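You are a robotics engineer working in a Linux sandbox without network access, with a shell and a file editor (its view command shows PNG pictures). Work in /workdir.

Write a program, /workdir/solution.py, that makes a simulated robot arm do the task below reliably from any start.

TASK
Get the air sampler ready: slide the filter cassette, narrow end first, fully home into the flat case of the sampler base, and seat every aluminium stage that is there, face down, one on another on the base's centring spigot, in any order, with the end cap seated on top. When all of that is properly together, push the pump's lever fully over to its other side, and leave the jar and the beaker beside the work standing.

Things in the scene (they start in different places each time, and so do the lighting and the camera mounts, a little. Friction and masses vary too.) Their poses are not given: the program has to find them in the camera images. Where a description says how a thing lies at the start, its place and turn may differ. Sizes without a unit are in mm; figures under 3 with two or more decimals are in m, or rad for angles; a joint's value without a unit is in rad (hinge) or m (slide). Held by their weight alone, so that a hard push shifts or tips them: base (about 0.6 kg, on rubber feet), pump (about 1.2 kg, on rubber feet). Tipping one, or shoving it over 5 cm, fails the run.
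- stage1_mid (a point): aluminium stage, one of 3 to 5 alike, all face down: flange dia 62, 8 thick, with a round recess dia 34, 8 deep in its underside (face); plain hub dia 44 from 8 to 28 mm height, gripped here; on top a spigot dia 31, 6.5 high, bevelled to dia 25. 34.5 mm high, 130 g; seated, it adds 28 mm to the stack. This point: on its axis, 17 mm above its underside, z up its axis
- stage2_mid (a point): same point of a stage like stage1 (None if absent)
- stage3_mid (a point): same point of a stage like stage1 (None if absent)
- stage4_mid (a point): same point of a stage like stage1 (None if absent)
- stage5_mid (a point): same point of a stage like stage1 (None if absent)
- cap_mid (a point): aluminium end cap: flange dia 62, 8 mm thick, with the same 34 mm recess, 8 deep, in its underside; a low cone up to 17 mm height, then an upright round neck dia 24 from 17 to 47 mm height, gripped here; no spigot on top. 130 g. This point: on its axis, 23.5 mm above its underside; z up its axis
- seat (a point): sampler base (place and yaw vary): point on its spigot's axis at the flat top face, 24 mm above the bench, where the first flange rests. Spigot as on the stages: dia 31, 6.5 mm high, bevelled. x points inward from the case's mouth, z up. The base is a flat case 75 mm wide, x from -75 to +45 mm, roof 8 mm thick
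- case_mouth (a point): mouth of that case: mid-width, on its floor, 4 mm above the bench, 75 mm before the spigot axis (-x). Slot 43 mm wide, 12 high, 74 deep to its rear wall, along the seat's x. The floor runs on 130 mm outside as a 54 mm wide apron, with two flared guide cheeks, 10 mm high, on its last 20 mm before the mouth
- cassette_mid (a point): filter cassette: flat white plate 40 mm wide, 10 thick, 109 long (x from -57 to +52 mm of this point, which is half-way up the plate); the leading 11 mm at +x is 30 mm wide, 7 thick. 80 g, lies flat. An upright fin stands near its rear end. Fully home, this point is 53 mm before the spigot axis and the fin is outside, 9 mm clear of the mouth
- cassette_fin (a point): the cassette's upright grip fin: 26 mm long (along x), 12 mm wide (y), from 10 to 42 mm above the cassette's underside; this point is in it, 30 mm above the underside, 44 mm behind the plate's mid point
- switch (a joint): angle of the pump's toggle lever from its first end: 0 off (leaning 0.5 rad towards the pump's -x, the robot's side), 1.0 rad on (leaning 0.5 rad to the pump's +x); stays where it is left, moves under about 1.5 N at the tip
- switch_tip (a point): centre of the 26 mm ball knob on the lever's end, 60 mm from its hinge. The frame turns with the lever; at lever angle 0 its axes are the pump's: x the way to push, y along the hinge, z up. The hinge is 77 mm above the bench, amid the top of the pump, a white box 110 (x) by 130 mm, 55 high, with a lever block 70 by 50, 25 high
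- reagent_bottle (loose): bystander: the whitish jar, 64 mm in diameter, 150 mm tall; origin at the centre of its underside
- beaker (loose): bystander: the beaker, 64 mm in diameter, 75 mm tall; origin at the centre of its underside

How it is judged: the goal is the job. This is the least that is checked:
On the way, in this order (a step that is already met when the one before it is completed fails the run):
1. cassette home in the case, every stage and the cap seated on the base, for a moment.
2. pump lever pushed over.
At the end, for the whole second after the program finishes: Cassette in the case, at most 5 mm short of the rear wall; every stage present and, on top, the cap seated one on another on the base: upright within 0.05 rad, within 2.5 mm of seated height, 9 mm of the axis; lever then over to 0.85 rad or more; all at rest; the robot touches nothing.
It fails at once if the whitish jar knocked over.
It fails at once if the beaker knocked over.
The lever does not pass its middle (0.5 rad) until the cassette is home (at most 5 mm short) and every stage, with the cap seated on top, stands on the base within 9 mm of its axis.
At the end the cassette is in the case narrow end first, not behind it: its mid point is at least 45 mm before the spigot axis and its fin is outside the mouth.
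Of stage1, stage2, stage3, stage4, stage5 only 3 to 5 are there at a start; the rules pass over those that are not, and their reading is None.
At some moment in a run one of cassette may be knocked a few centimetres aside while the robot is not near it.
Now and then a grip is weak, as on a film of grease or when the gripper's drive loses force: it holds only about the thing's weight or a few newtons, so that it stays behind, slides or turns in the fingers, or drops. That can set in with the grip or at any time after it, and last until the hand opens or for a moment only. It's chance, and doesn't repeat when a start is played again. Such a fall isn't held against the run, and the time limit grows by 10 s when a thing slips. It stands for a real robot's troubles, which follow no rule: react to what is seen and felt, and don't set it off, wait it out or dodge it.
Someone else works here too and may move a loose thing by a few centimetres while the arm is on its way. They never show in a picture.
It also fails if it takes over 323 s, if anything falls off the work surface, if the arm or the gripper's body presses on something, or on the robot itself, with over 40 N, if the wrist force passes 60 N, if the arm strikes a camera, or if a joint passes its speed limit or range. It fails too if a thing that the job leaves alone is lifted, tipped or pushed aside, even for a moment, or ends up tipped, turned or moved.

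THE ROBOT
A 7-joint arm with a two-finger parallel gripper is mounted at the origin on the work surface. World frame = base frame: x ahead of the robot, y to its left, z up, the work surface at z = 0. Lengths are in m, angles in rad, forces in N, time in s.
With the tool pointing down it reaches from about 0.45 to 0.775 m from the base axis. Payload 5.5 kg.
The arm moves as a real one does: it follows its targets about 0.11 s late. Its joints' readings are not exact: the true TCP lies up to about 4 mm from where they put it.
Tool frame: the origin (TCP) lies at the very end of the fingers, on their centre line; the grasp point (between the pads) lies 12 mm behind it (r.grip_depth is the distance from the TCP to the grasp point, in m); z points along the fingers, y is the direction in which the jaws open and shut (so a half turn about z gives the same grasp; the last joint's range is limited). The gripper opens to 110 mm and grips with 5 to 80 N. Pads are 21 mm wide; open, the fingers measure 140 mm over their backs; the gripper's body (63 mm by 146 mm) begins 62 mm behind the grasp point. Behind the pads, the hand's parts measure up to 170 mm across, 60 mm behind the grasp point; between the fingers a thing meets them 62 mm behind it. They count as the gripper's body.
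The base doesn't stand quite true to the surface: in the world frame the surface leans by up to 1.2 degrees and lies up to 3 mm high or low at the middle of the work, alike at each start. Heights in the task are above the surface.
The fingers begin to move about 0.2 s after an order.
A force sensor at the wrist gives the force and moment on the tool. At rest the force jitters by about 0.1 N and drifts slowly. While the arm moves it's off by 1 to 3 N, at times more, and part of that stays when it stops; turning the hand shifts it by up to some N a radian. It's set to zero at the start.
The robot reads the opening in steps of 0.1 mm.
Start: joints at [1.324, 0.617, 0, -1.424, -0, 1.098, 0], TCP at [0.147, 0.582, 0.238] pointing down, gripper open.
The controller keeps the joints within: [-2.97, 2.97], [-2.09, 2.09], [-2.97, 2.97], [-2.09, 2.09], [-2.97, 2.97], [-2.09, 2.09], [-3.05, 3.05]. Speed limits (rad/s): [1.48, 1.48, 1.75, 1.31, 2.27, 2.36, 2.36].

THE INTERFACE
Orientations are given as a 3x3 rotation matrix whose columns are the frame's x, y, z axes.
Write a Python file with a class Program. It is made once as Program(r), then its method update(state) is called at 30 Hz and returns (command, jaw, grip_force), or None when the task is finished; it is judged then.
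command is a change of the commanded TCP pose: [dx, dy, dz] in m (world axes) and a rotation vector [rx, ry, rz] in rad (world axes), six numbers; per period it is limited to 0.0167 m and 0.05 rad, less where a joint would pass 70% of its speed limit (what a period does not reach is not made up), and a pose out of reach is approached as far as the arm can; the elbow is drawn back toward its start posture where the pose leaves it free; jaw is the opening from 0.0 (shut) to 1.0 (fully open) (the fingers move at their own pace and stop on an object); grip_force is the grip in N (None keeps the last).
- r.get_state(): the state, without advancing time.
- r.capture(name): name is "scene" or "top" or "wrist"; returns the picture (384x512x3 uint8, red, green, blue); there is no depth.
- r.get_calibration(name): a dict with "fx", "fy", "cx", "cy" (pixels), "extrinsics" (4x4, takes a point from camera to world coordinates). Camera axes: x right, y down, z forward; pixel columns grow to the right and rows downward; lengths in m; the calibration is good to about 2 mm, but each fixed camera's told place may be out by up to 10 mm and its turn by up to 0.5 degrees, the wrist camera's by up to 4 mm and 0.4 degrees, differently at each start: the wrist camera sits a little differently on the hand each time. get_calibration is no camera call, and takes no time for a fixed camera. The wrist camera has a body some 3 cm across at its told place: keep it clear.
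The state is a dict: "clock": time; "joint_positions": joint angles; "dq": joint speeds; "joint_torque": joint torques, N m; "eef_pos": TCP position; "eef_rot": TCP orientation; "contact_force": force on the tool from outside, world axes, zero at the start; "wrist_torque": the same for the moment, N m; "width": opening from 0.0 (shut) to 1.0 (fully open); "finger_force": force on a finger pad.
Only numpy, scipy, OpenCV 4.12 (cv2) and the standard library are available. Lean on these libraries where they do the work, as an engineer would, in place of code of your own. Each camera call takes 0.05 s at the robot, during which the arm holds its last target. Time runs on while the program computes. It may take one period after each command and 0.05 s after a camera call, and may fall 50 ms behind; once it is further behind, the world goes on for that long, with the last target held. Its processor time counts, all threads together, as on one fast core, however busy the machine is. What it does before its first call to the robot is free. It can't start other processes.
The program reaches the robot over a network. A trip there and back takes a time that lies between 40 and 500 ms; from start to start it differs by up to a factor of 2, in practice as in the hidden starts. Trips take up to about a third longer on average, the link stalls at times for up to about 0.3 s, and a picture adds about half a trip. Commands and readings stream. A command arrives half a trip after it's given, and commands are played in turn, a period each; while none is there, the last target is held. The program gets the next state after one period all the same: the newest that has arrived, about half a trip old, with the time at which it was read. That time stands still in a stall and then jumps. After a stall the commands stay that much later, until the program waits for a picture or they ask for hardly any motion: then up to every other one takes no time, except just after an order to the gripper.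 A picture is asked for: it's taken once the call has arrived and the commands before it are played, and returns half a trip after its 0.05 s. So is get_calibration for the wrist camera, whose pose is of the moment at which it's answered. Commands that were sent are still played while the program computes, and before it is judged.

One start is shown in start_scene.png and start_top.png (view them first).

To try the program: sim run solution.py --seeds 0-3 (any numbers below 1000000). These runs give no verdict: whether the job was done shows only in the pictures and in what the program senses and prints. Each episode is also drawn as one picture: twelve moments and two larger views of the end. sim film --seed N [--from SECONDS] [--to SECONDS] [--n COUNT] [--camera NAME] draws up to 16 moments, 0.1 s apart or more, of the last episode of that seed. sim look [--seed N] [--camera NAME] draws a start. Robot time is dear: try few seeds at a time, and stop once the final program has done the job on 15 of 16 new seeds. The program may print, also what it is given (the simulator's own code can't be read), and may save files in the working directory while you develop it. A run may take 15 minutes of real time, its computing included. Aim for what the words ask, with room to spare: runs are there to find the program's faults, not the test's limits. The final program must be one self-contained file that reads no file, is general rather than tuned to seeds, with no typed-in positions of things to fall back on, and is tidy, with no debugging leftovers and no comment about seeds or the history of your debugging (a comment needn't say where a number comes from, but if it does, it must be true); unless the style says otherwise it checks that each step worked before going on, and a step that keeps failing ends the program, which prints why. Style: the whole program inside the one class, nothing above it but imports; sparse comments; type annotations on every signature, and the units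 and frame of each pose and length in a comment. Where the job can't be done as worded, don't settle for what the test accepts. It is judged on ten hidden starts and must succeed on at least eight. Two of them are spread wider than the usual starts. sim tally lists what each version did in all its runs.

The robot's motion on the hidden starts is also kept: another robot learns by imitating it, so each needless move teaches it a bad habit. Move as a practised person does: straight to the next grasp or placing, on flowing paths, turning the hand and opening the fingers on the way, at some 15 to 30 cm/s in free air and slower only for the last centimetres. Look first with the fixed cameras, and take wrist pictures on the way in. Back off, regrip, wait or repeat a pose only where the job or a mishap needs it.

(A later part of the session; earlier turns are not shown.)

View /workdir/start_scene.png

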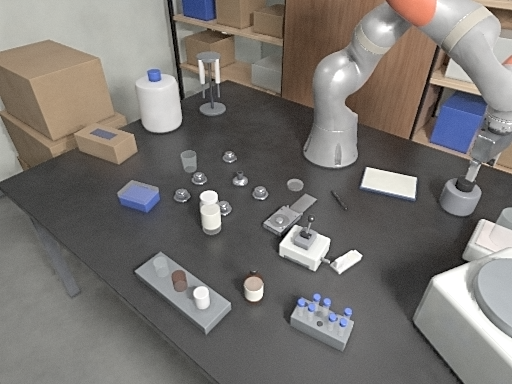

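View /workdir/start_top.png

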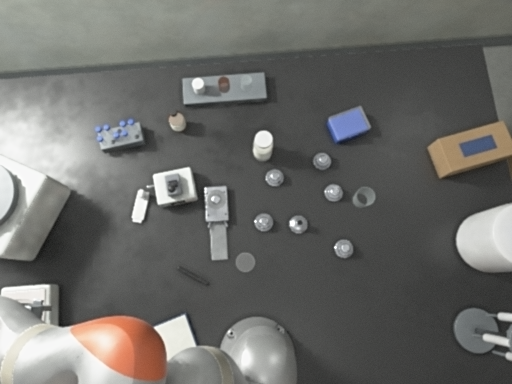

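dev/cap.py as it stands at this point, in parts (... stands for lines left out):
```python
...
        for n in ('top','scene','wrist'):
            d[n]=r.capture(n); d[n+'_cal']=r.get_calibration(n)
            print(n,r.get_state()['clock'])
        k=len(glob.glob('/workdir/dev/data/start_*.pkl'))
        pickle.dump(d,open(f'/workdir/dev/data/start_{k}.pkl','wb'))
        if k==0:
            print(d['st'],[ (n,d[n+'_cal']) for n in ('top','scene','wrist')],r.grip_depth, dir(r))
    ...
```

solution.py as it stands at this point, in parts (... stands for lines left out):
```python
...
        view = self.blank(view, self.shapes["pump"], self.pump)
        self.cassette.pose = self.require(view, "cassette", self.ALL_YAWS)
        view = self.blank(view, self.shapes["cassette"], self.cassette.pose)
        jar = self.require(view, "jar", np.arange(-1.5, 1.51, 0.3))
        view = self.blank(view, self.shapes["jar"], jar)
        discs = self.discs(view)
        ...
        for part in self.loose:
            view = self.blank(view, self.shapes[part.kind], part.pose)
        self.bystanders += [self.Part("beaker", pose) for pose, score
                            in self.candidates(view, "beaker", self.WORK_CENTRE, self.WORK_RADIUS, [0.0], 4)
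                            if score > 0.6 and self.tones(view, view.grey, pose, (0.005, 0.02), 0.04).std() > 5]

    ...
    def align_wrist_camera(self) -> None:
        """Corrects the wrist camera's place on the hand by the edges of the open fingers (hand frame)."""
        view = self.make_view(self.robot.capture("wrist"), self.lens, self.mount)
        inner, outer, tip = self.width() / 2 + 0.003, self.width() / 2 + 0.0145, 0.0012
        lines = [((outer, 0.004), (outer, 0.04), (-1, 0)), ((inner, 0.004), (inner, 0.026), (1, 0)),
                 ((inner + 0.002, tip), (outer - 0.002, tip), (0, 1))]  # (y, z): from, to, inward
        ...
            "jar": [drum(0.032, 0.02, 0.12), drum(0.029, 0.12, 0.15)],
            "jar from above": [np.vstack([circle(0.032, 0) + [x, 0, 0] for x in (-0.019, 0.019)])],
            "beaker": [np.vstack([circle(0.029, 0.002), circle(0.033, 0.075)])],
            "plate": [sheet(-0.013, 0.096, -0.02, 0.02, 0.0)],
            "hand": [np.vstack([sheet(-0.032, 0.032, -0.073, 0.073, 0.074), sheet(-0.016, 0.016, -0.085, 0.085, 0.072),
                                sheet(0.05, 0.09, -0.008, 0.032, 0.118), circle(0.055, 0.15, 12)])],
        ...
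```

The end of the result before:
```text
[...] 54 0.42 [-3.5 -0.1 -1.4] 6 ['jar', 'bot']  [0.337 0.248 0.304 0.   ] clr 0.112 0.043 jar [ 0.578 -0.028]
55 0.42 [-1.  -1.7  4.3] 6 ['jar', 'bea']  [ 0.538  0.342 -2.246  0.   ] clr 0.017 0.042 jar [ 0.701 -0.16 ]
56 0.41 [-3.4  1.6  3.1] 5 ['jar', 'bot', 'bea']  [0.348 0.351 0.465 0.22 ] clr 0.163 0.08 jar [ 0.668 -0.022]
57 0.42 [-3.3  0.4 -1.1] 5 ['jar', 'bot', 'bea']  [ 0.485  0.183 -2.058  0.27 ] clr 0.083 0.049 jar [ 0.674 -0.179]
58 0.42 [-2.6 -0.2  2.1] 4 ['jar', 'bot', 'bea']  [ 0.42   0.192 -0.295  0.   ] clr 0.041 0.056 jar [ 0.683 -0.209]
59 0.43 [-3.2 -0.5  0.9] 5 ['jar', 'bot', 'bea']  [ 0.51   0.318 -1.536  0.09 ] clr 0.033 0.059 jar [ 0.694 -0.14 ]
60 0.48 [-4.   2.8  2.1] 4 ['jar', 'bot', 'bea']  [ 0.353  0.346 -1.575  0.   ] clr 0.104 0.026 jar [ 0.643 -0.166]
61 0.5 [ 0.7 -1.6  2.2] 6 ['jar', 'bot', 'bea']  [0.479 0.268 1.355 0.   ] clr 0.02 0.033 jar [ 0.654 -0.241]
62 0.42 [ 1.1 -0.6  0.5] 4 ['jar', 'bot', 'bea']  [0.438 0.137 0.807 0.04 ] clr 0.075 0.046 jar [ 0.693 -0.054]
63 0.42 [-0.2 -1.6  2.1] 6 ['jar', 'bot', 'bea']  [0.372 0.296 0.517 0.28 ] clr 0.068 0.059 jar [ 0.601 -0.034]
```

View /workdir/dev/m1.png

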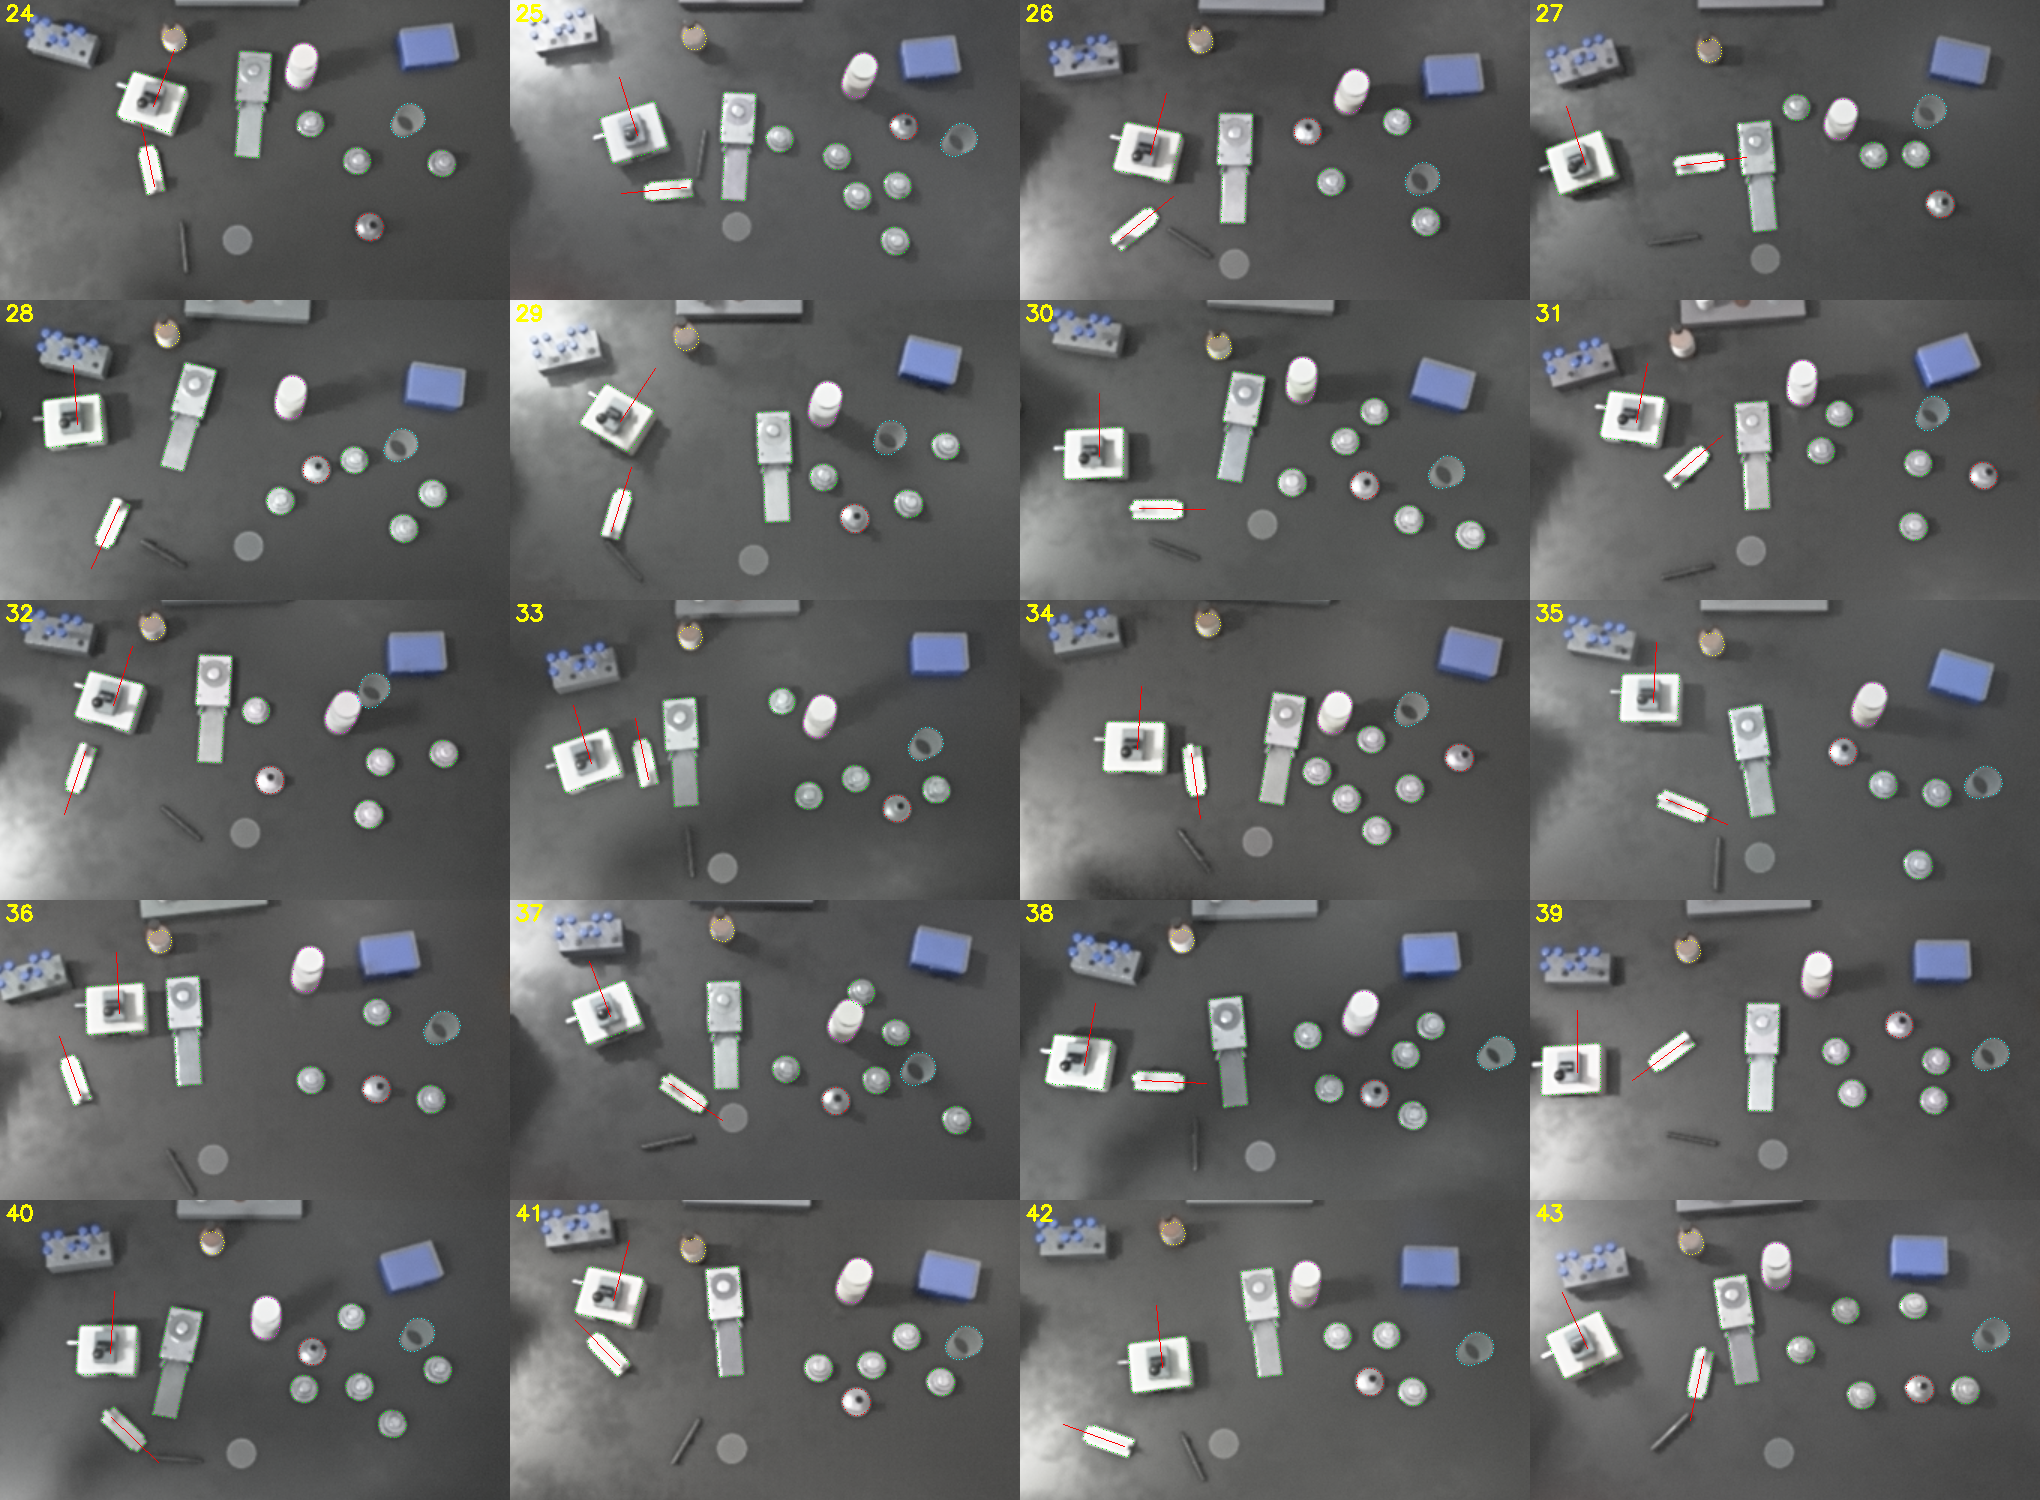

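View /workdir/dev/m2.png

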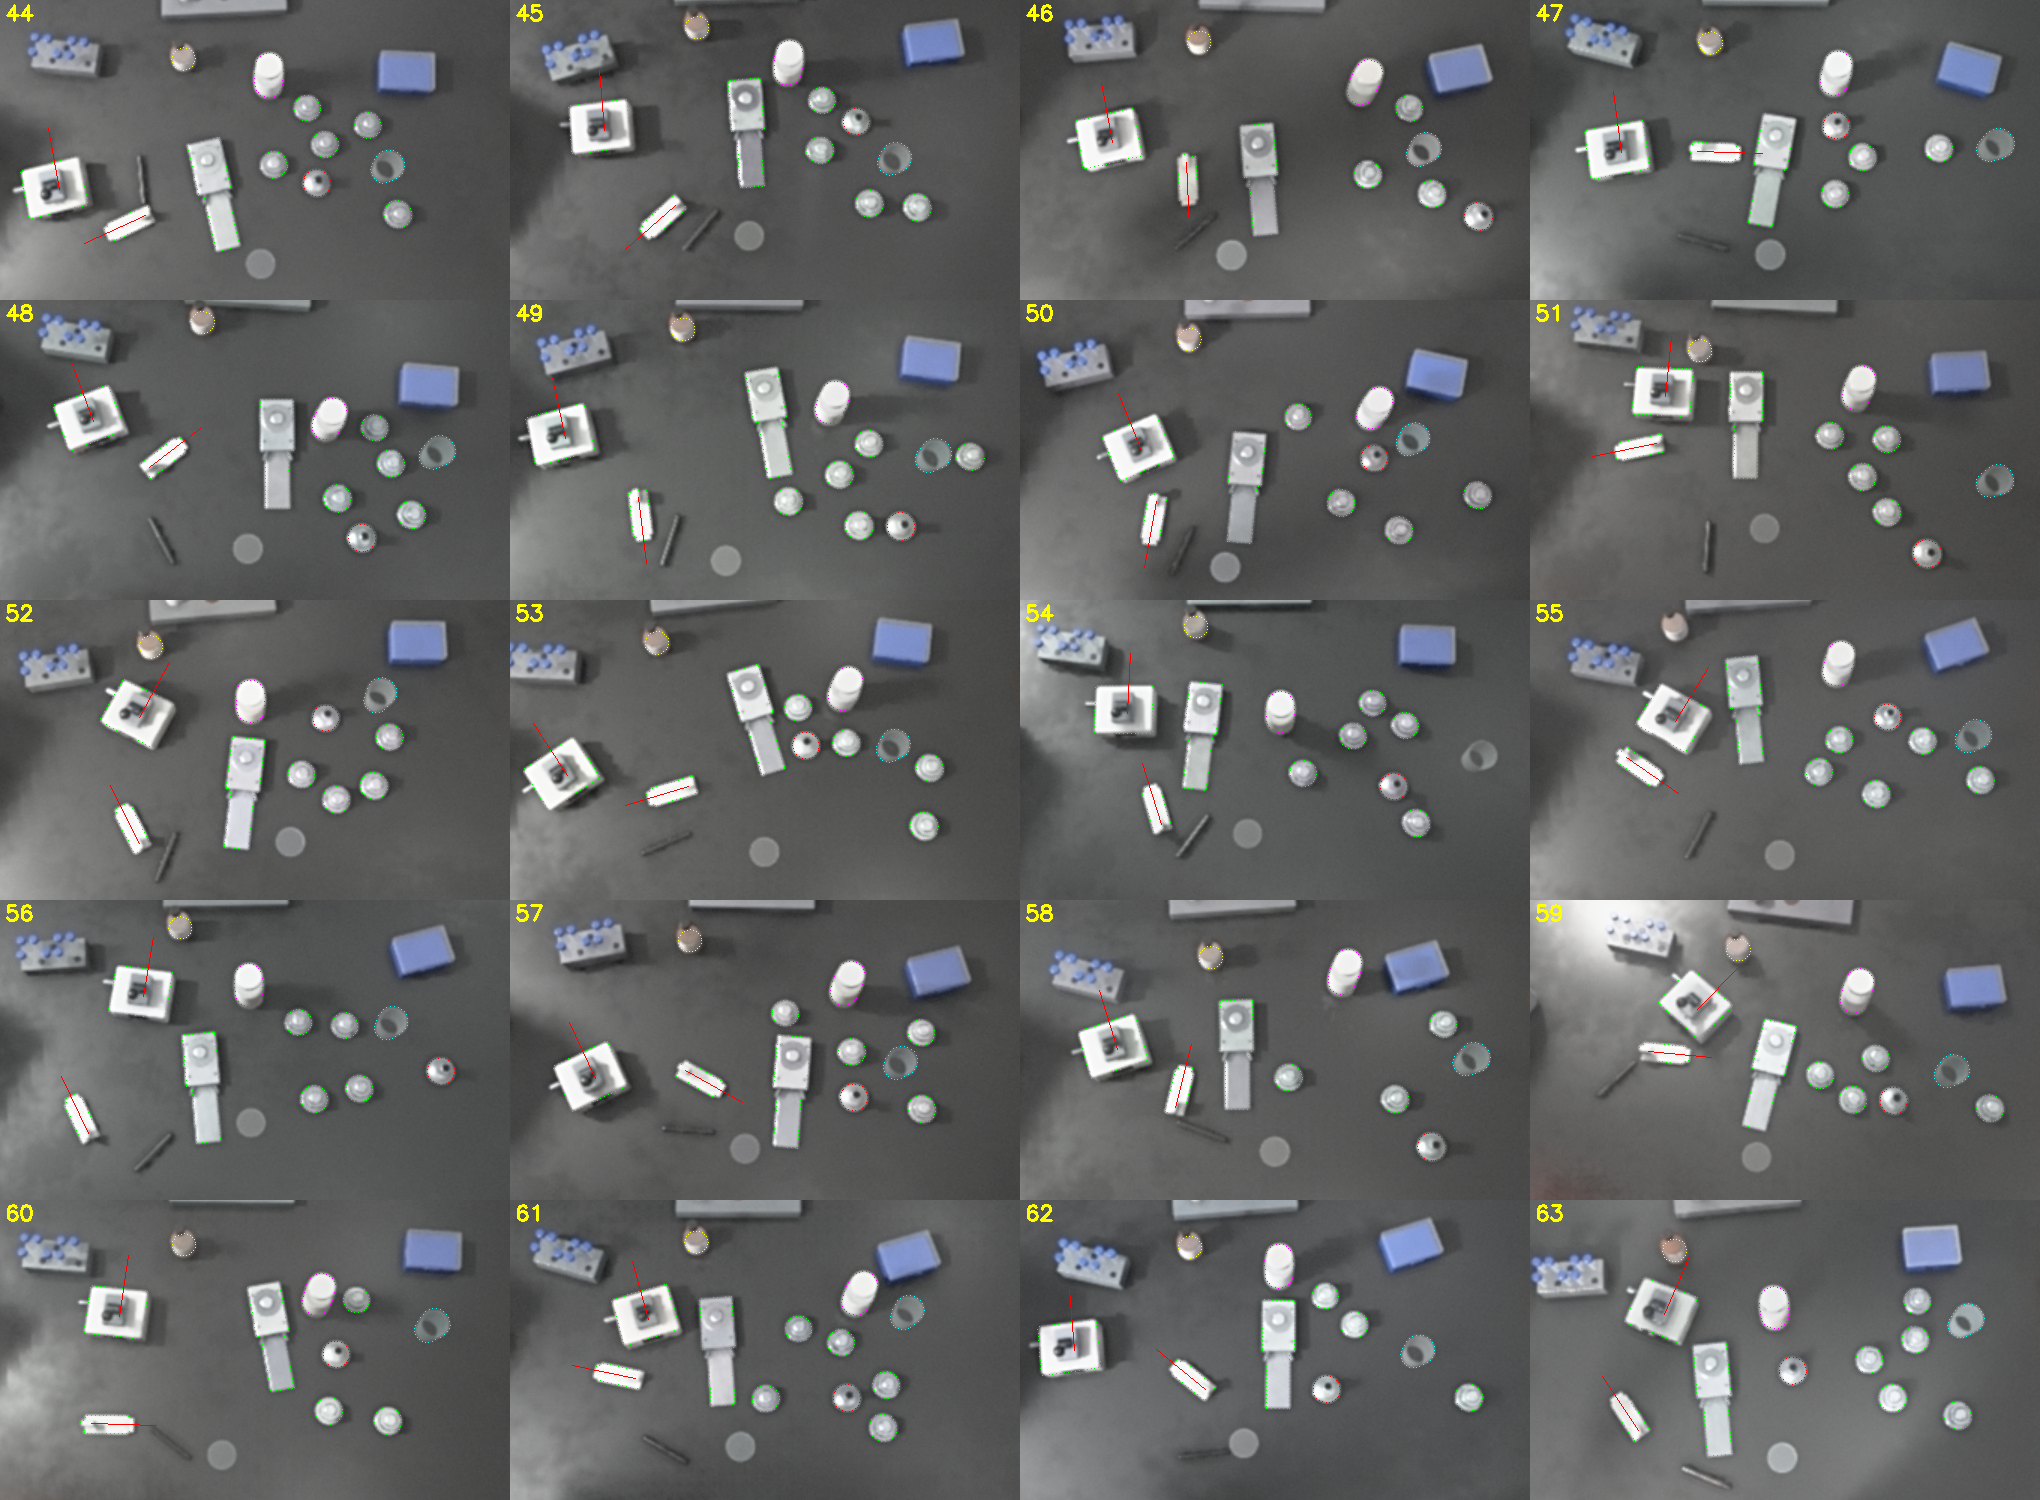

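```bash
cd /workdir; python3 - <<'E'
s=open('solution.py').read()
s=s.replace('''            "plate": [''','''            "beaker from above": [np.vstack([circle(0.031, 0) + [x, 0, 0] for x in (-0.011, 0.011)])],
            "plate": [''')
s=s.replace('self.WORK_RADIUS, [0.0], 4)','self.WORK_RADIUS, self.ALL_YAWS[:16:2], 4)')
s=s.replace('np.arange(-1.5, 1.51, 0.3))','self.ALL_YAWS[:16:2])')
s=s.replace("self.width() / 2 + 0.0145","self.width() / 2 + 0.015")
open('solution.py','w').write(s)
E
OMP_NUM_THREADS=1 python3 dev/t2.py | grep -v "'jar', 'bot', 'bea'\]" | cut -c1-90
cat > dev/wrap.txt <<'E'

import pickle, time, glob, os
np.set_printoptions(suppress=True, linewidth=200, precision=1)
_Base = Program
def mm(p): 
    p=np.array(p,float); return np.r_[p[:3]*1e3, np.degrees(p[3:])]
class Program(_Base):
    def __init__(s, r):
        s.rec=dict(log=[],views=[],ev=[]); s.n=0
        super().__init__(r)
        key=r.get_calibration('top')['extrinsics'][0,3]
        s.path='/workdir/dev/data/run_%08d.pkl'%int(abs(key)*1e8)
    def say(s,*a):
        t=' '.join(str(x) for x in a); s.rec['ev'].append(f"{s.state['clock']:.1f} "+t)
    def dump(s):
        with open(s.path,'wb') as f: pickle.dump(s.rec,f)
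    def update(s, st):
        t=time.process_time()
        try: out=super().update(st)
        except Exception:
            s.dump(); raise
        s.rec['log'].append(np.r_[st['clock'],s.hand,s.measured_pose(),s.force(),s.width(),st['finger_force'],s.opening,time.process_time()-t,st['joint_positions']])
        s.n+=1
        if s.n==1: print(os.path.basename(s.path))
        if out is None or (np.linalg.norm(s.force())>30 and s.n>getattr(s,'last',0)+30): s.dump(); s.last=s.n
        return out
    def look(s):
        v=yield from super().look()
        s.rec['views'].append(dict(t=s.state['clock'],rgb=v.rgb,clear=v.clear.astype('u1'),focal=v.focal,centre=v.centre,camera=v.camera,hand=s.hand.copy(),base=s.base.copy(),pump=s.pump.copy()))
        s.say('look',len(s.rec['views'])-1,mm(s.hand),'lag',mm(s.measured_pose()-s.hand)[:3]); return v
    def find_base(s,v):
        b=s.base; super().find_base(v); s.say('  base',mm(s.base),'d',mm(s.base-b))
    def cassette_gap(s,v):
        g=super().cassette_gap(v); s.say('  gap',g and round(g*1e3,1)); return g
    def held_cassette(s,v):
        p=super().held_cassette(v); s.say('  heldcas d',mm(s.relative(p,s.carried_pose()))); return p
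    def held_round(s,v):
        p=super().held_round(v); s.say('  held',s.held.kind,'d',mm((p-s.carried_pose())[:3]@s.rotation(s.hand)),'inhand',mm((p-s.hand)[:3]@s.rotation(s.hand))); return p
    def find_part(s,v,part):
        p=super().find_part(v,part); s.say('  part',part.kind,None if p is None else (mm(p)[:3],'d',mm(p-part.pose)[:3])); return p
    def confirm_seated(s,v,part):
        b=part.pose.copy(); z=[mm(p-b)[:3] for p in s.stages_in(v,b,.02)] if part.kind=='stage' else s.find_bore(v,b,0.)[1]
        ok=super().confirm_seated(v,part); s.say('  seated',ok,mm(part.pose-b)[:2],'axis',mm(part.pose-s.base)[:2],z); return ok
    def lever_angle(s,v):
        b=s.pump; a=super().lever_angle(v); s.say('  lever',round(a,2),mm(s.pump),'d',mm(s.pump-b)); return a
    def locate(s,v,kind,*a):
        p,sc=super().locate(v,kind,*a); s.say('  locate',kind,mm(p),round(sc,2)); return p,sc
    def pick(s,part,g):
        yield from super().pick(part,g); s.say('  picked',mm(g),round(s.held_width*1e3,1))
    def release(s):
        s.say('  release',mm(s.hand),'F',s.force()); yield from super().release()
    def touch_down(s,d):
        z=s.hand[2]; yield from super().touch_down(d); s.say('  touch dz',round((s.hand[2]-z)*1e3,2),s.force())
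    def free_hand(s):
        s.say('  MISHAP',mm(s.hand),s.force(),round(s.width()*1e3,1)); yield from super().free_hand()
E
cat > dev/go.sh <<'E'
#!/bin/bash
cd /workdir; cat solution.py dev/wrap.txt > dev/dbg.py; sim run dev/dbg.py --seeds $1 | tee dev/last.txt
python3 - <<'P'
import re,os
seed=None
for l in open('/workdir/dev/last.txt'):
    m=re.match(r'seed (\d+):',l)
    if m: seed=m[1]
    m=re.search(r'run_\d+.pkl',l)
    if m and os.path.exists('/workdir/dev/data/'+m[0]): os.replace('/workdir/dev/data/'+m[0],f'/workdir/dev/data/seed_{seed}.pkl')
P
E
chmod +x dev/go.sh
cat > dev/rep.py <<'E'
import pickle,sys,cv2,numpy as np
r=pickle.load(open(f'/workdir/dev/data/seed_{sys.argv[1]}.pkl','rb'))
print('\n'.join(r['ev']))
ims=[]
for i,v in enumerate(r['views']):
    if len(sys.argv)>2 and str(i) not in sys.argv[2:]: continue
    im=v['rgb'][:320,:,::-1].copy();cv2.putText(im,f"{i} t={v['t']:.1f}",(5,310),0,.7,(0,255,255),2);ims.append(im)
while len(ims)%4: ims.append(ims[0]*0)
cv2.imwrite('/workdir/dev/m.png',np.vstack([np.hstack(ims[i:i+4]) for i in range(0,len(ims),4)]))
E
dev/go.sh 0-0; python3 dev/rep.py 0
```

View /workdir/dev/m.png

```text
0 0.48 [1.2 2.1 0.2] 6 ['jar', 'bea', 'bea'] base [ 0.618  0.123 -0.204] pump [0.51  0.465
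1 0.42 [-1.1  0.9  0.4] 6 ['jar', 'bot', 'bea', 'bea'] base [0.626 0.029 0.027] pump [ 0.6
3 0.42 [2.1 1.  2.6] 6 ['jar', 'bot', 'bea', 'bea'] base [ 0.579  0.126 -0.175] pump [ 0.5
4 0.42 [-1.8  0.9  4.8] 4 ['jar', 'bot', 'bea', 'bea'] base [ 0.687  0.006 -0.18 ] pump [0
6 0.43 [-0.9 -0.3  0.7] 6 ['jar', 'bot', 'bea', 'bea'] base [ 0.642  0.175 -0.111] pump [0
7 0.43 [-0.7  1.9 -0.9] 6 ['jar', 'bot', 'bea', 'bea'] base [ 0.56  -0.071 -0.049] pump [0
8 0.41 [ 0.2 -1.   1.2] 5 ['jar', 'bot', 'bea', 'bea'] base [0.627 0.022 0.105] pump [ 0.6
11 0.43 [ 1.4 -1.8  3.5] 4 ['jar', 'bot', 'bea', 'bea'] base [ 0.658  0.133 -0.149] pump [
17 0.42 [-3.1 -0.3 -0.2] 6 ['jar', 'bot', 'bea', 'bea'] base [ 0.57   0.01  -0.056] pump [
20 0.43 [-1.1  0.9  0.2] 5 ['jar', 'bot', 'bea', 'bea'] base [ 0.71  -0.001  0.007] pump [
21 0.43 [-2.1  0.7  0.9] 5 ['jar', 'bot', 'bea', 'bea'] base [ 0.587  0.086 -0.139] pump [
22 0.43 [ 0.1  0.9 -1.6] 4 ['jar', 'bot', 'bea', 'bea'] base [ 0.532  0.004 -0.168] pump [
23 0.47 [0.7 1.2 3.5] 4 ['jar', 'bot', 'bea', 'bea'] base [0.685 0.037 0.054] pump [0.587 
24 0.44 [-1.1  3.   3.4] 4 ['jar', 'bot', 'bea', 'bea'] base [ 0.707 -0.005 -0.073] pump [
26 0.42 [-4.  -2.3  3.3] 4 ['jar', 'bot', 'bea', 'bea'] base [ 0.566  0.107 -0.002] pump [
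27 0.42 [ 2.4 -0.4  1.2] 4 ['jar', 'bot', 'bea', 'bea'] base [0.537 0.059 0.076] pump [0.4
28 0.42 [-2.6 -1.2  3.5] 5 ['jar', 'bot', 'bea', 'bea'] base [ 0.694  0.162 -0.182] pump [
30 0.44 [ 1.1  1.3 -0.3] 6 ['jar', 'bot', 'bea', 'bea'] base [ 0.66   0.082 -0.094] pump [
31 0.43 [-2.8  3.2  1.5] 5 ['jar', 'bea'] base [ 0.638  0.039 -0.02 ] pump [ 0.662  0.314 
32 0.44 [-1.  -0.1  0.5] 5 ['jar', 'bot', 'bea', 'bea'] base [ 0.695  0.085 -0.077] pump [
33 0.42 [ 1.6 -1.1  1.6] 5 ['jar', 'bot', 'bea', 'bea'] base [0.619 0.17  0.062] pump [0.5
34 0.42 [-4.3  0.5  2.7] 6 ['jar', 'bot', 'bea', 'bea'] base [ 0.596 -0.026 -0.105] pump [
37 0.45 [1.2 1.2 0.9] 6 ['jar', 'bot', 'bea', 'bea'] base [0.641 0.104 0.05 ] pump [0.6   
38 0.48 [ 0.3 -0.6  4.3] 6 ['jar', 'bot', 'bea', 'bea'] base [0.63  0.113 0.084] pump [ 0.
39 0.42 [-2.4  2.4  1.9] 5 ['jar', 'bot', 'bea', 'bea'] base [ 0.601  0.019 -0.08 ] pump [
40 0.42 [-0.2 -2.   4.6] 6 ['jar', 'bot', 'bea', 'bea'] base [ 0.583  0.158 -0.181] pump [
41 0.43 [-3.6  0.4  1.3] 5 ['jar', 'bot', 'bea', 'bea'] base [0.671 0.089 0.135] pump [ 0.
44 0.43 [-0.5 -2.  -0.9] 6 ['jar', 'bot', 'bea', 'bea'] base [0.527 0.094 0.186] pump [0.4
45 0.44 [-3.4  0.6  1.8] 5 ['jar', 'bot', 'bea', 'bea'] base [0.632 0.021 0.047] pump [0.5
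47 0.43 [-2.3 -0.1  4.4] 4 ['jar', 'bot', 'bea', 'bea'] base [ 0.564  0.019 -0.162] pump [
48 0.43 [-4.2 -1.9  4. ] 5 ['jar', 'bot', 'bea', 'bea'] base [ 0.608 -0.058  0.066] pump [
49 0.42 [-0.9  2.2  1.9] 6 ['jar', 'bot', 'bea', 'bea'] base [ 0.668 -0.027  0.184] pump [
50 0.42 [-1.9 -0.6  5.3] 5 ['jar', 'bot', 'bea', 'bea'] base [ 0.537  0.053 -0.12 ] pump [
51 0.42 [-2.7  2.2  1.5] 5 ['jar', 'bot', 'bea', 'bea'] base [0.673 0.09  0.042] pump [0.6
52 0.42 [1.8 0.2 5. ] 5 ['jar', 'bot', 'bea', 'bea'] base [ 0.529 -0.019 -0.204] pump [ 0.
53 0.42 [-1.7 -0.1  4. ] 5 ['jar', 'bot', 'bea', 'bea'] base [ 0.666 -0.022  0.174] pump [
54 0.43 [-3.2 -0.2 -0.7] 6 ['jar', 'bot', 'bea', 'bea'] base [ 0.623  0.149 -0.118] pump [
55 0.41 [-0.7 -1.6  4.9] 6 ['jar', 'bea'] base [0.71  0.058 0.025] pump [ 0.615  0.223 -0.
56 0.42 [-3.2  1.7  3.8] 5 ['jar', 'bot', 'bea', 'bea'] base [0.528 0.094 0.081] pump [ 0.
57 0.43 [-3.   0.4 -0.6] 5 ['jar', 'bot', 'bea', 'bea'] base [ 0.522 -0.061 -0.069] pump [
58 0.42 [-2.3 -0.2  2.7] 4 ['jar', 'bot', 'bea', 'bea'] base [ 0.611  0.041 -0.061] pump [
61 0.44 [ 1.  -1.6  2.7] 6 ['jar', 'bot', 'bea', 'bea'] base [0.622 0.082 0.07 ] pump [0.6
62 0.43 [ 1.4 -0.6  1.2] 4 ['jar', 'bot', 'bea', 'bea'] base [ 0.587 -0.044 -0.092] pump [
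seed 0: ran (57.04 s, 0.35 s of it while the program computed)
  peaks (forces smoothed over 0.04 s; joint_speed as a share of its limit): {'wrist_N': 13.35, 'joint_speed': 0.53}; upsets: ['cassette knocked at 46.7 s']
  printed:
    run_23731017.pkl
    slide_home: the hand met resistance
    insert_cassette: the cassette is not home
    slide_home: the hand met resistance
    insert_cassette: the cassette is not home
    insert_cassette: the cassette is not home
    stack_part: the stage is not sitting properly in the fingers
    stack_part: the stage is not sitting properly in the fingers
    stack_part: the stage is not sitting properly in the fingers
    stack_part: the stage is not sitting properly in the fingers
    Stopped: stack_part failed 4 times: the stage is not sitting properly in the fingers
seed 0 drawn, picture: /workdir/pics/film_67_0.png
1 run
0.1   locate base [617.7 122.9   0.2 -11.7   0. ] 0.92
0.1   locate pump [510.  464.8  -0.3  37.    0. ] 0.94
0.1   locate cassette [358.  284.8   0.1 143.7   0. ] 0.94
0.1   locate jar [ 711.5 -105.5    0.2 -181.2    0. ] 0.88
2.9 look 0 [358.  284.8  96.1 143.7   0. ] lag [-0.  0.  0.]
2.9   locate cassette [351.  277.3   7.7 144.    0. ] 0.72
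4.2   picked [351.  277.3  28.7 144.    0. ] 11.8
6.9 look 1 [467.4 220.5  85.2 -11.7   0. ] lag [-0. -0. -0.]
6.9   heldcas d [-0.3  0.9  0.3 -0.1 -0.8]
6.9   locate base [610.9 122.3   2.9 -10.7   0. ] 0.7
6.9   base [611.5 122.2   3.8 -10.9   0. ] d [-6.2 -0.7  3.6  0.8  0. ]
8.3   touch dz -0.3 [-0.5 -3.2 13.4]
8.7   release [438.4 154.6  29.5 -10.8  -0. ] F [ 2.2 -1.4 -0.6]
10.3 look 2 [526.  138.6  98.8 -10.9   0. ] lag [-0. -0. -0.]
10.3   base [612.2 120.4   0.9 -11.1   0. ] d [ 0.7 -1.8 -2.9 -0.2  0. ]
10.3   gap None
10.3   MISHAP [526.  138.6  98.8 -10.9   0. ] [ 0.8 -1.3 -0.1] 40.0
10.3   release [526.  138.6  98.8 -10.9   0. ] F [ 0.8 -1.3 -0.1]
11.4 look 3 [434.6 155.2 100.9 -11.1   0. ] lag [ 0.1 -0.   0. ]
11.4   locate cassette [437.7 155.9   8.3 -10.8   0. ] 0.85
12.8   picked [437.7 155.9  29.3 -10.8   0. ] 11.8
13.8 look 4 [460.8 216.3  85.9 -11.1   0. ] lag [-0. -0. -0.]
13.8   heldcas d [ 0.2  0.9  0.2 -0.1 -0. ]
13.8   base [611.6 123.5   5.1 -10.7   0. ] d [-0.6  3.1  4.2  0.4  0. ]
15.6   touch dz -2.8 [-0.8 -2.1 13. ]
16.0   release [437.3 155.4  28.4 -10.5  -0. ] F [ 1.9 -1.2 -0.6]
17.7 look 5 [526.1 139.6 100.1 -10.7   0. ] lag [-0. -0. -0.]
17.7   base [612.2 120.4   0.9 -11.    0. ] d [ 0.6 -3.1 -4.2 -0.4  0. ]
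17.7   gap None
17.7   MISHAP [526.1 139.6 100.1 -10.7   0. ] [ 0.5 -1.2 -0.4] 40.0
17.7   release [526.1 139.6 100.1 -10.7   0. ] F [ 0.5 -1.2 -0.4]
18.8 look 6 [434.5 155.1 100.9 -11.    0. ] lag [ 0.1 -0.   0. ]
18.8   locate cassette [437.7 156.6   8.4 -10.6   0. ] 0.84
20.1   picked [437.7 156.6  29.4 -10.6   0. ] 11.8
21.2 look 7 [460.7 216.2  85.9 -11.    0. ] lag [-0. -0. -0.]
21.2   heldcas d [ 0.3  0.9  0.1 -0.1  0. ]
21.2   base [611.6 123.5   5.  -10.6   0. ] d [-0.6  3.1  4.2  0.4  0. ]
23.3   touch dz -4.47 [ 0.6 -1.1  0.8]
24.6   release [515.5 140.6  27.  -10.5   0. ] F [ 0.4 -2.7 -0.5]
26.4 look 8 [526.1 139.6 100.  -10.6   0. ] lag [ 0.   0.  -0.2]
26.4   base [612.4 120.7   1.4 -11.    0. ] d [ 0.9 -2.8 -3.6 -0.4  0. ]
26.4   gap 5.6
26.4   MISHAP [526.1 139.6 100.  -10.6   0. ] [ 0.8 -1.3 -0. ] 40.0
26.4   release [526.1 139.6 100.  -10.6   0. ] F [ 0.8 -1.3 -0. ]
27.2 look 9 [511.7 140.3 101.4 -11.    0. ] lag [ 0. -0.  0.]
28.4   picked [511.7 140.3  26.4 -11.    0. ] 11.9
28.8   release [516.9 139.3  26.4 -11.    0. ] F [ 0.7 -1.1 -0.2]
30.4 look 10 [527.  137.3  96.4 -11.    0. ] lag [ 0.   0.  -0.1]
30.4   base [612.8 120.5   1.3 -11.    0. ] d [ 0.4 -0.1 -0.1  0.   0. ]
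30.4   gap 1.1
32.3 look 11 [ 528.1 -137.    80.     4.     0. ] lag [-0.  0. -0.]
32.3   part stage (array([ 528.7, -139.8,   -0.3]), 'd', array([ 0.7, -2.8, -0.3]))
33.5   picked [ 528.7 -139.8   14.7    4.     0. ] 43.5
35.4 look 12 [563.1  87.   80.3  34.    0. ] lag [-0.1 -0.  -0. ]
35.4   MISHAP [563.1  87.   80.3  34.    0. ] [ 0.6 -0.4 -1.2] 43.5
37.6   release [ 528.7 -139.8   15.7    4.     0. ] F [ 0.3 -1.2 -0.9]
39.1 look 13 [ 528.7 -139.8   79.7    4.     0. ] lag [ 0. -0. -0.]
39.1   part stage (array([ 528.6, -139.2,   -0.1]), 'd', array([-0.1,  0.6,  0.2]))
40.4   picked [ 528.6 -139.2   14.9    4.     0. ] 43.5
42.1 look 14 [563.1  87.   80.3  34.    0. ] lag [-0. -0. -0.]
42.1   MISHAP [563.1  87.   80.3  34.    0. ] [ 0.7 -0.4 -1.3] 43.5
44.4   release [ 528.6 -139.2   15.9    4.     0. ] F [ 0.2 -0.9 -1.7]
45.9 look 15 [ 528.6 -139.2   79.9    4.     0. ] lag [ 0. -0. -0.]
45.9   part stage (array([ 528.7, -138.5,    0.8]), 'd', array([0. , 0.7, 0.8]))
47.1   picked [ 528.7 -138.5   15.8    4.     0. ] 43.4
48.9 look 16 [563.1  87.   80.3  34.    0. ] lag [-0.1 -0.  -0.1]
48.9   MISHAP [563.1  87.   80.3  34.    0. ] [ 0.7 -0.2 -1.2] 43.4
51.2   release [ 528.7 -138.5   16.8    4.     0. ] F [ 1.1 -1.  -1.2]
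52.8 look 17 [ 528.7 -138.5   80.8    4.     0. ] lag [ 0. -0. -0.]
52.8   part stage (array([ 528.1, -138. ,   -0.4]), 'd', array([-0.6,  0.5, -1.2]))
54.0   picked [ 528.1 -138.    14.6    4.     0. ] 43.5
55.7 look 18 [563.1  87.   80.3  34.    0. ] lag [-0.1 -0.  -0.1]
```

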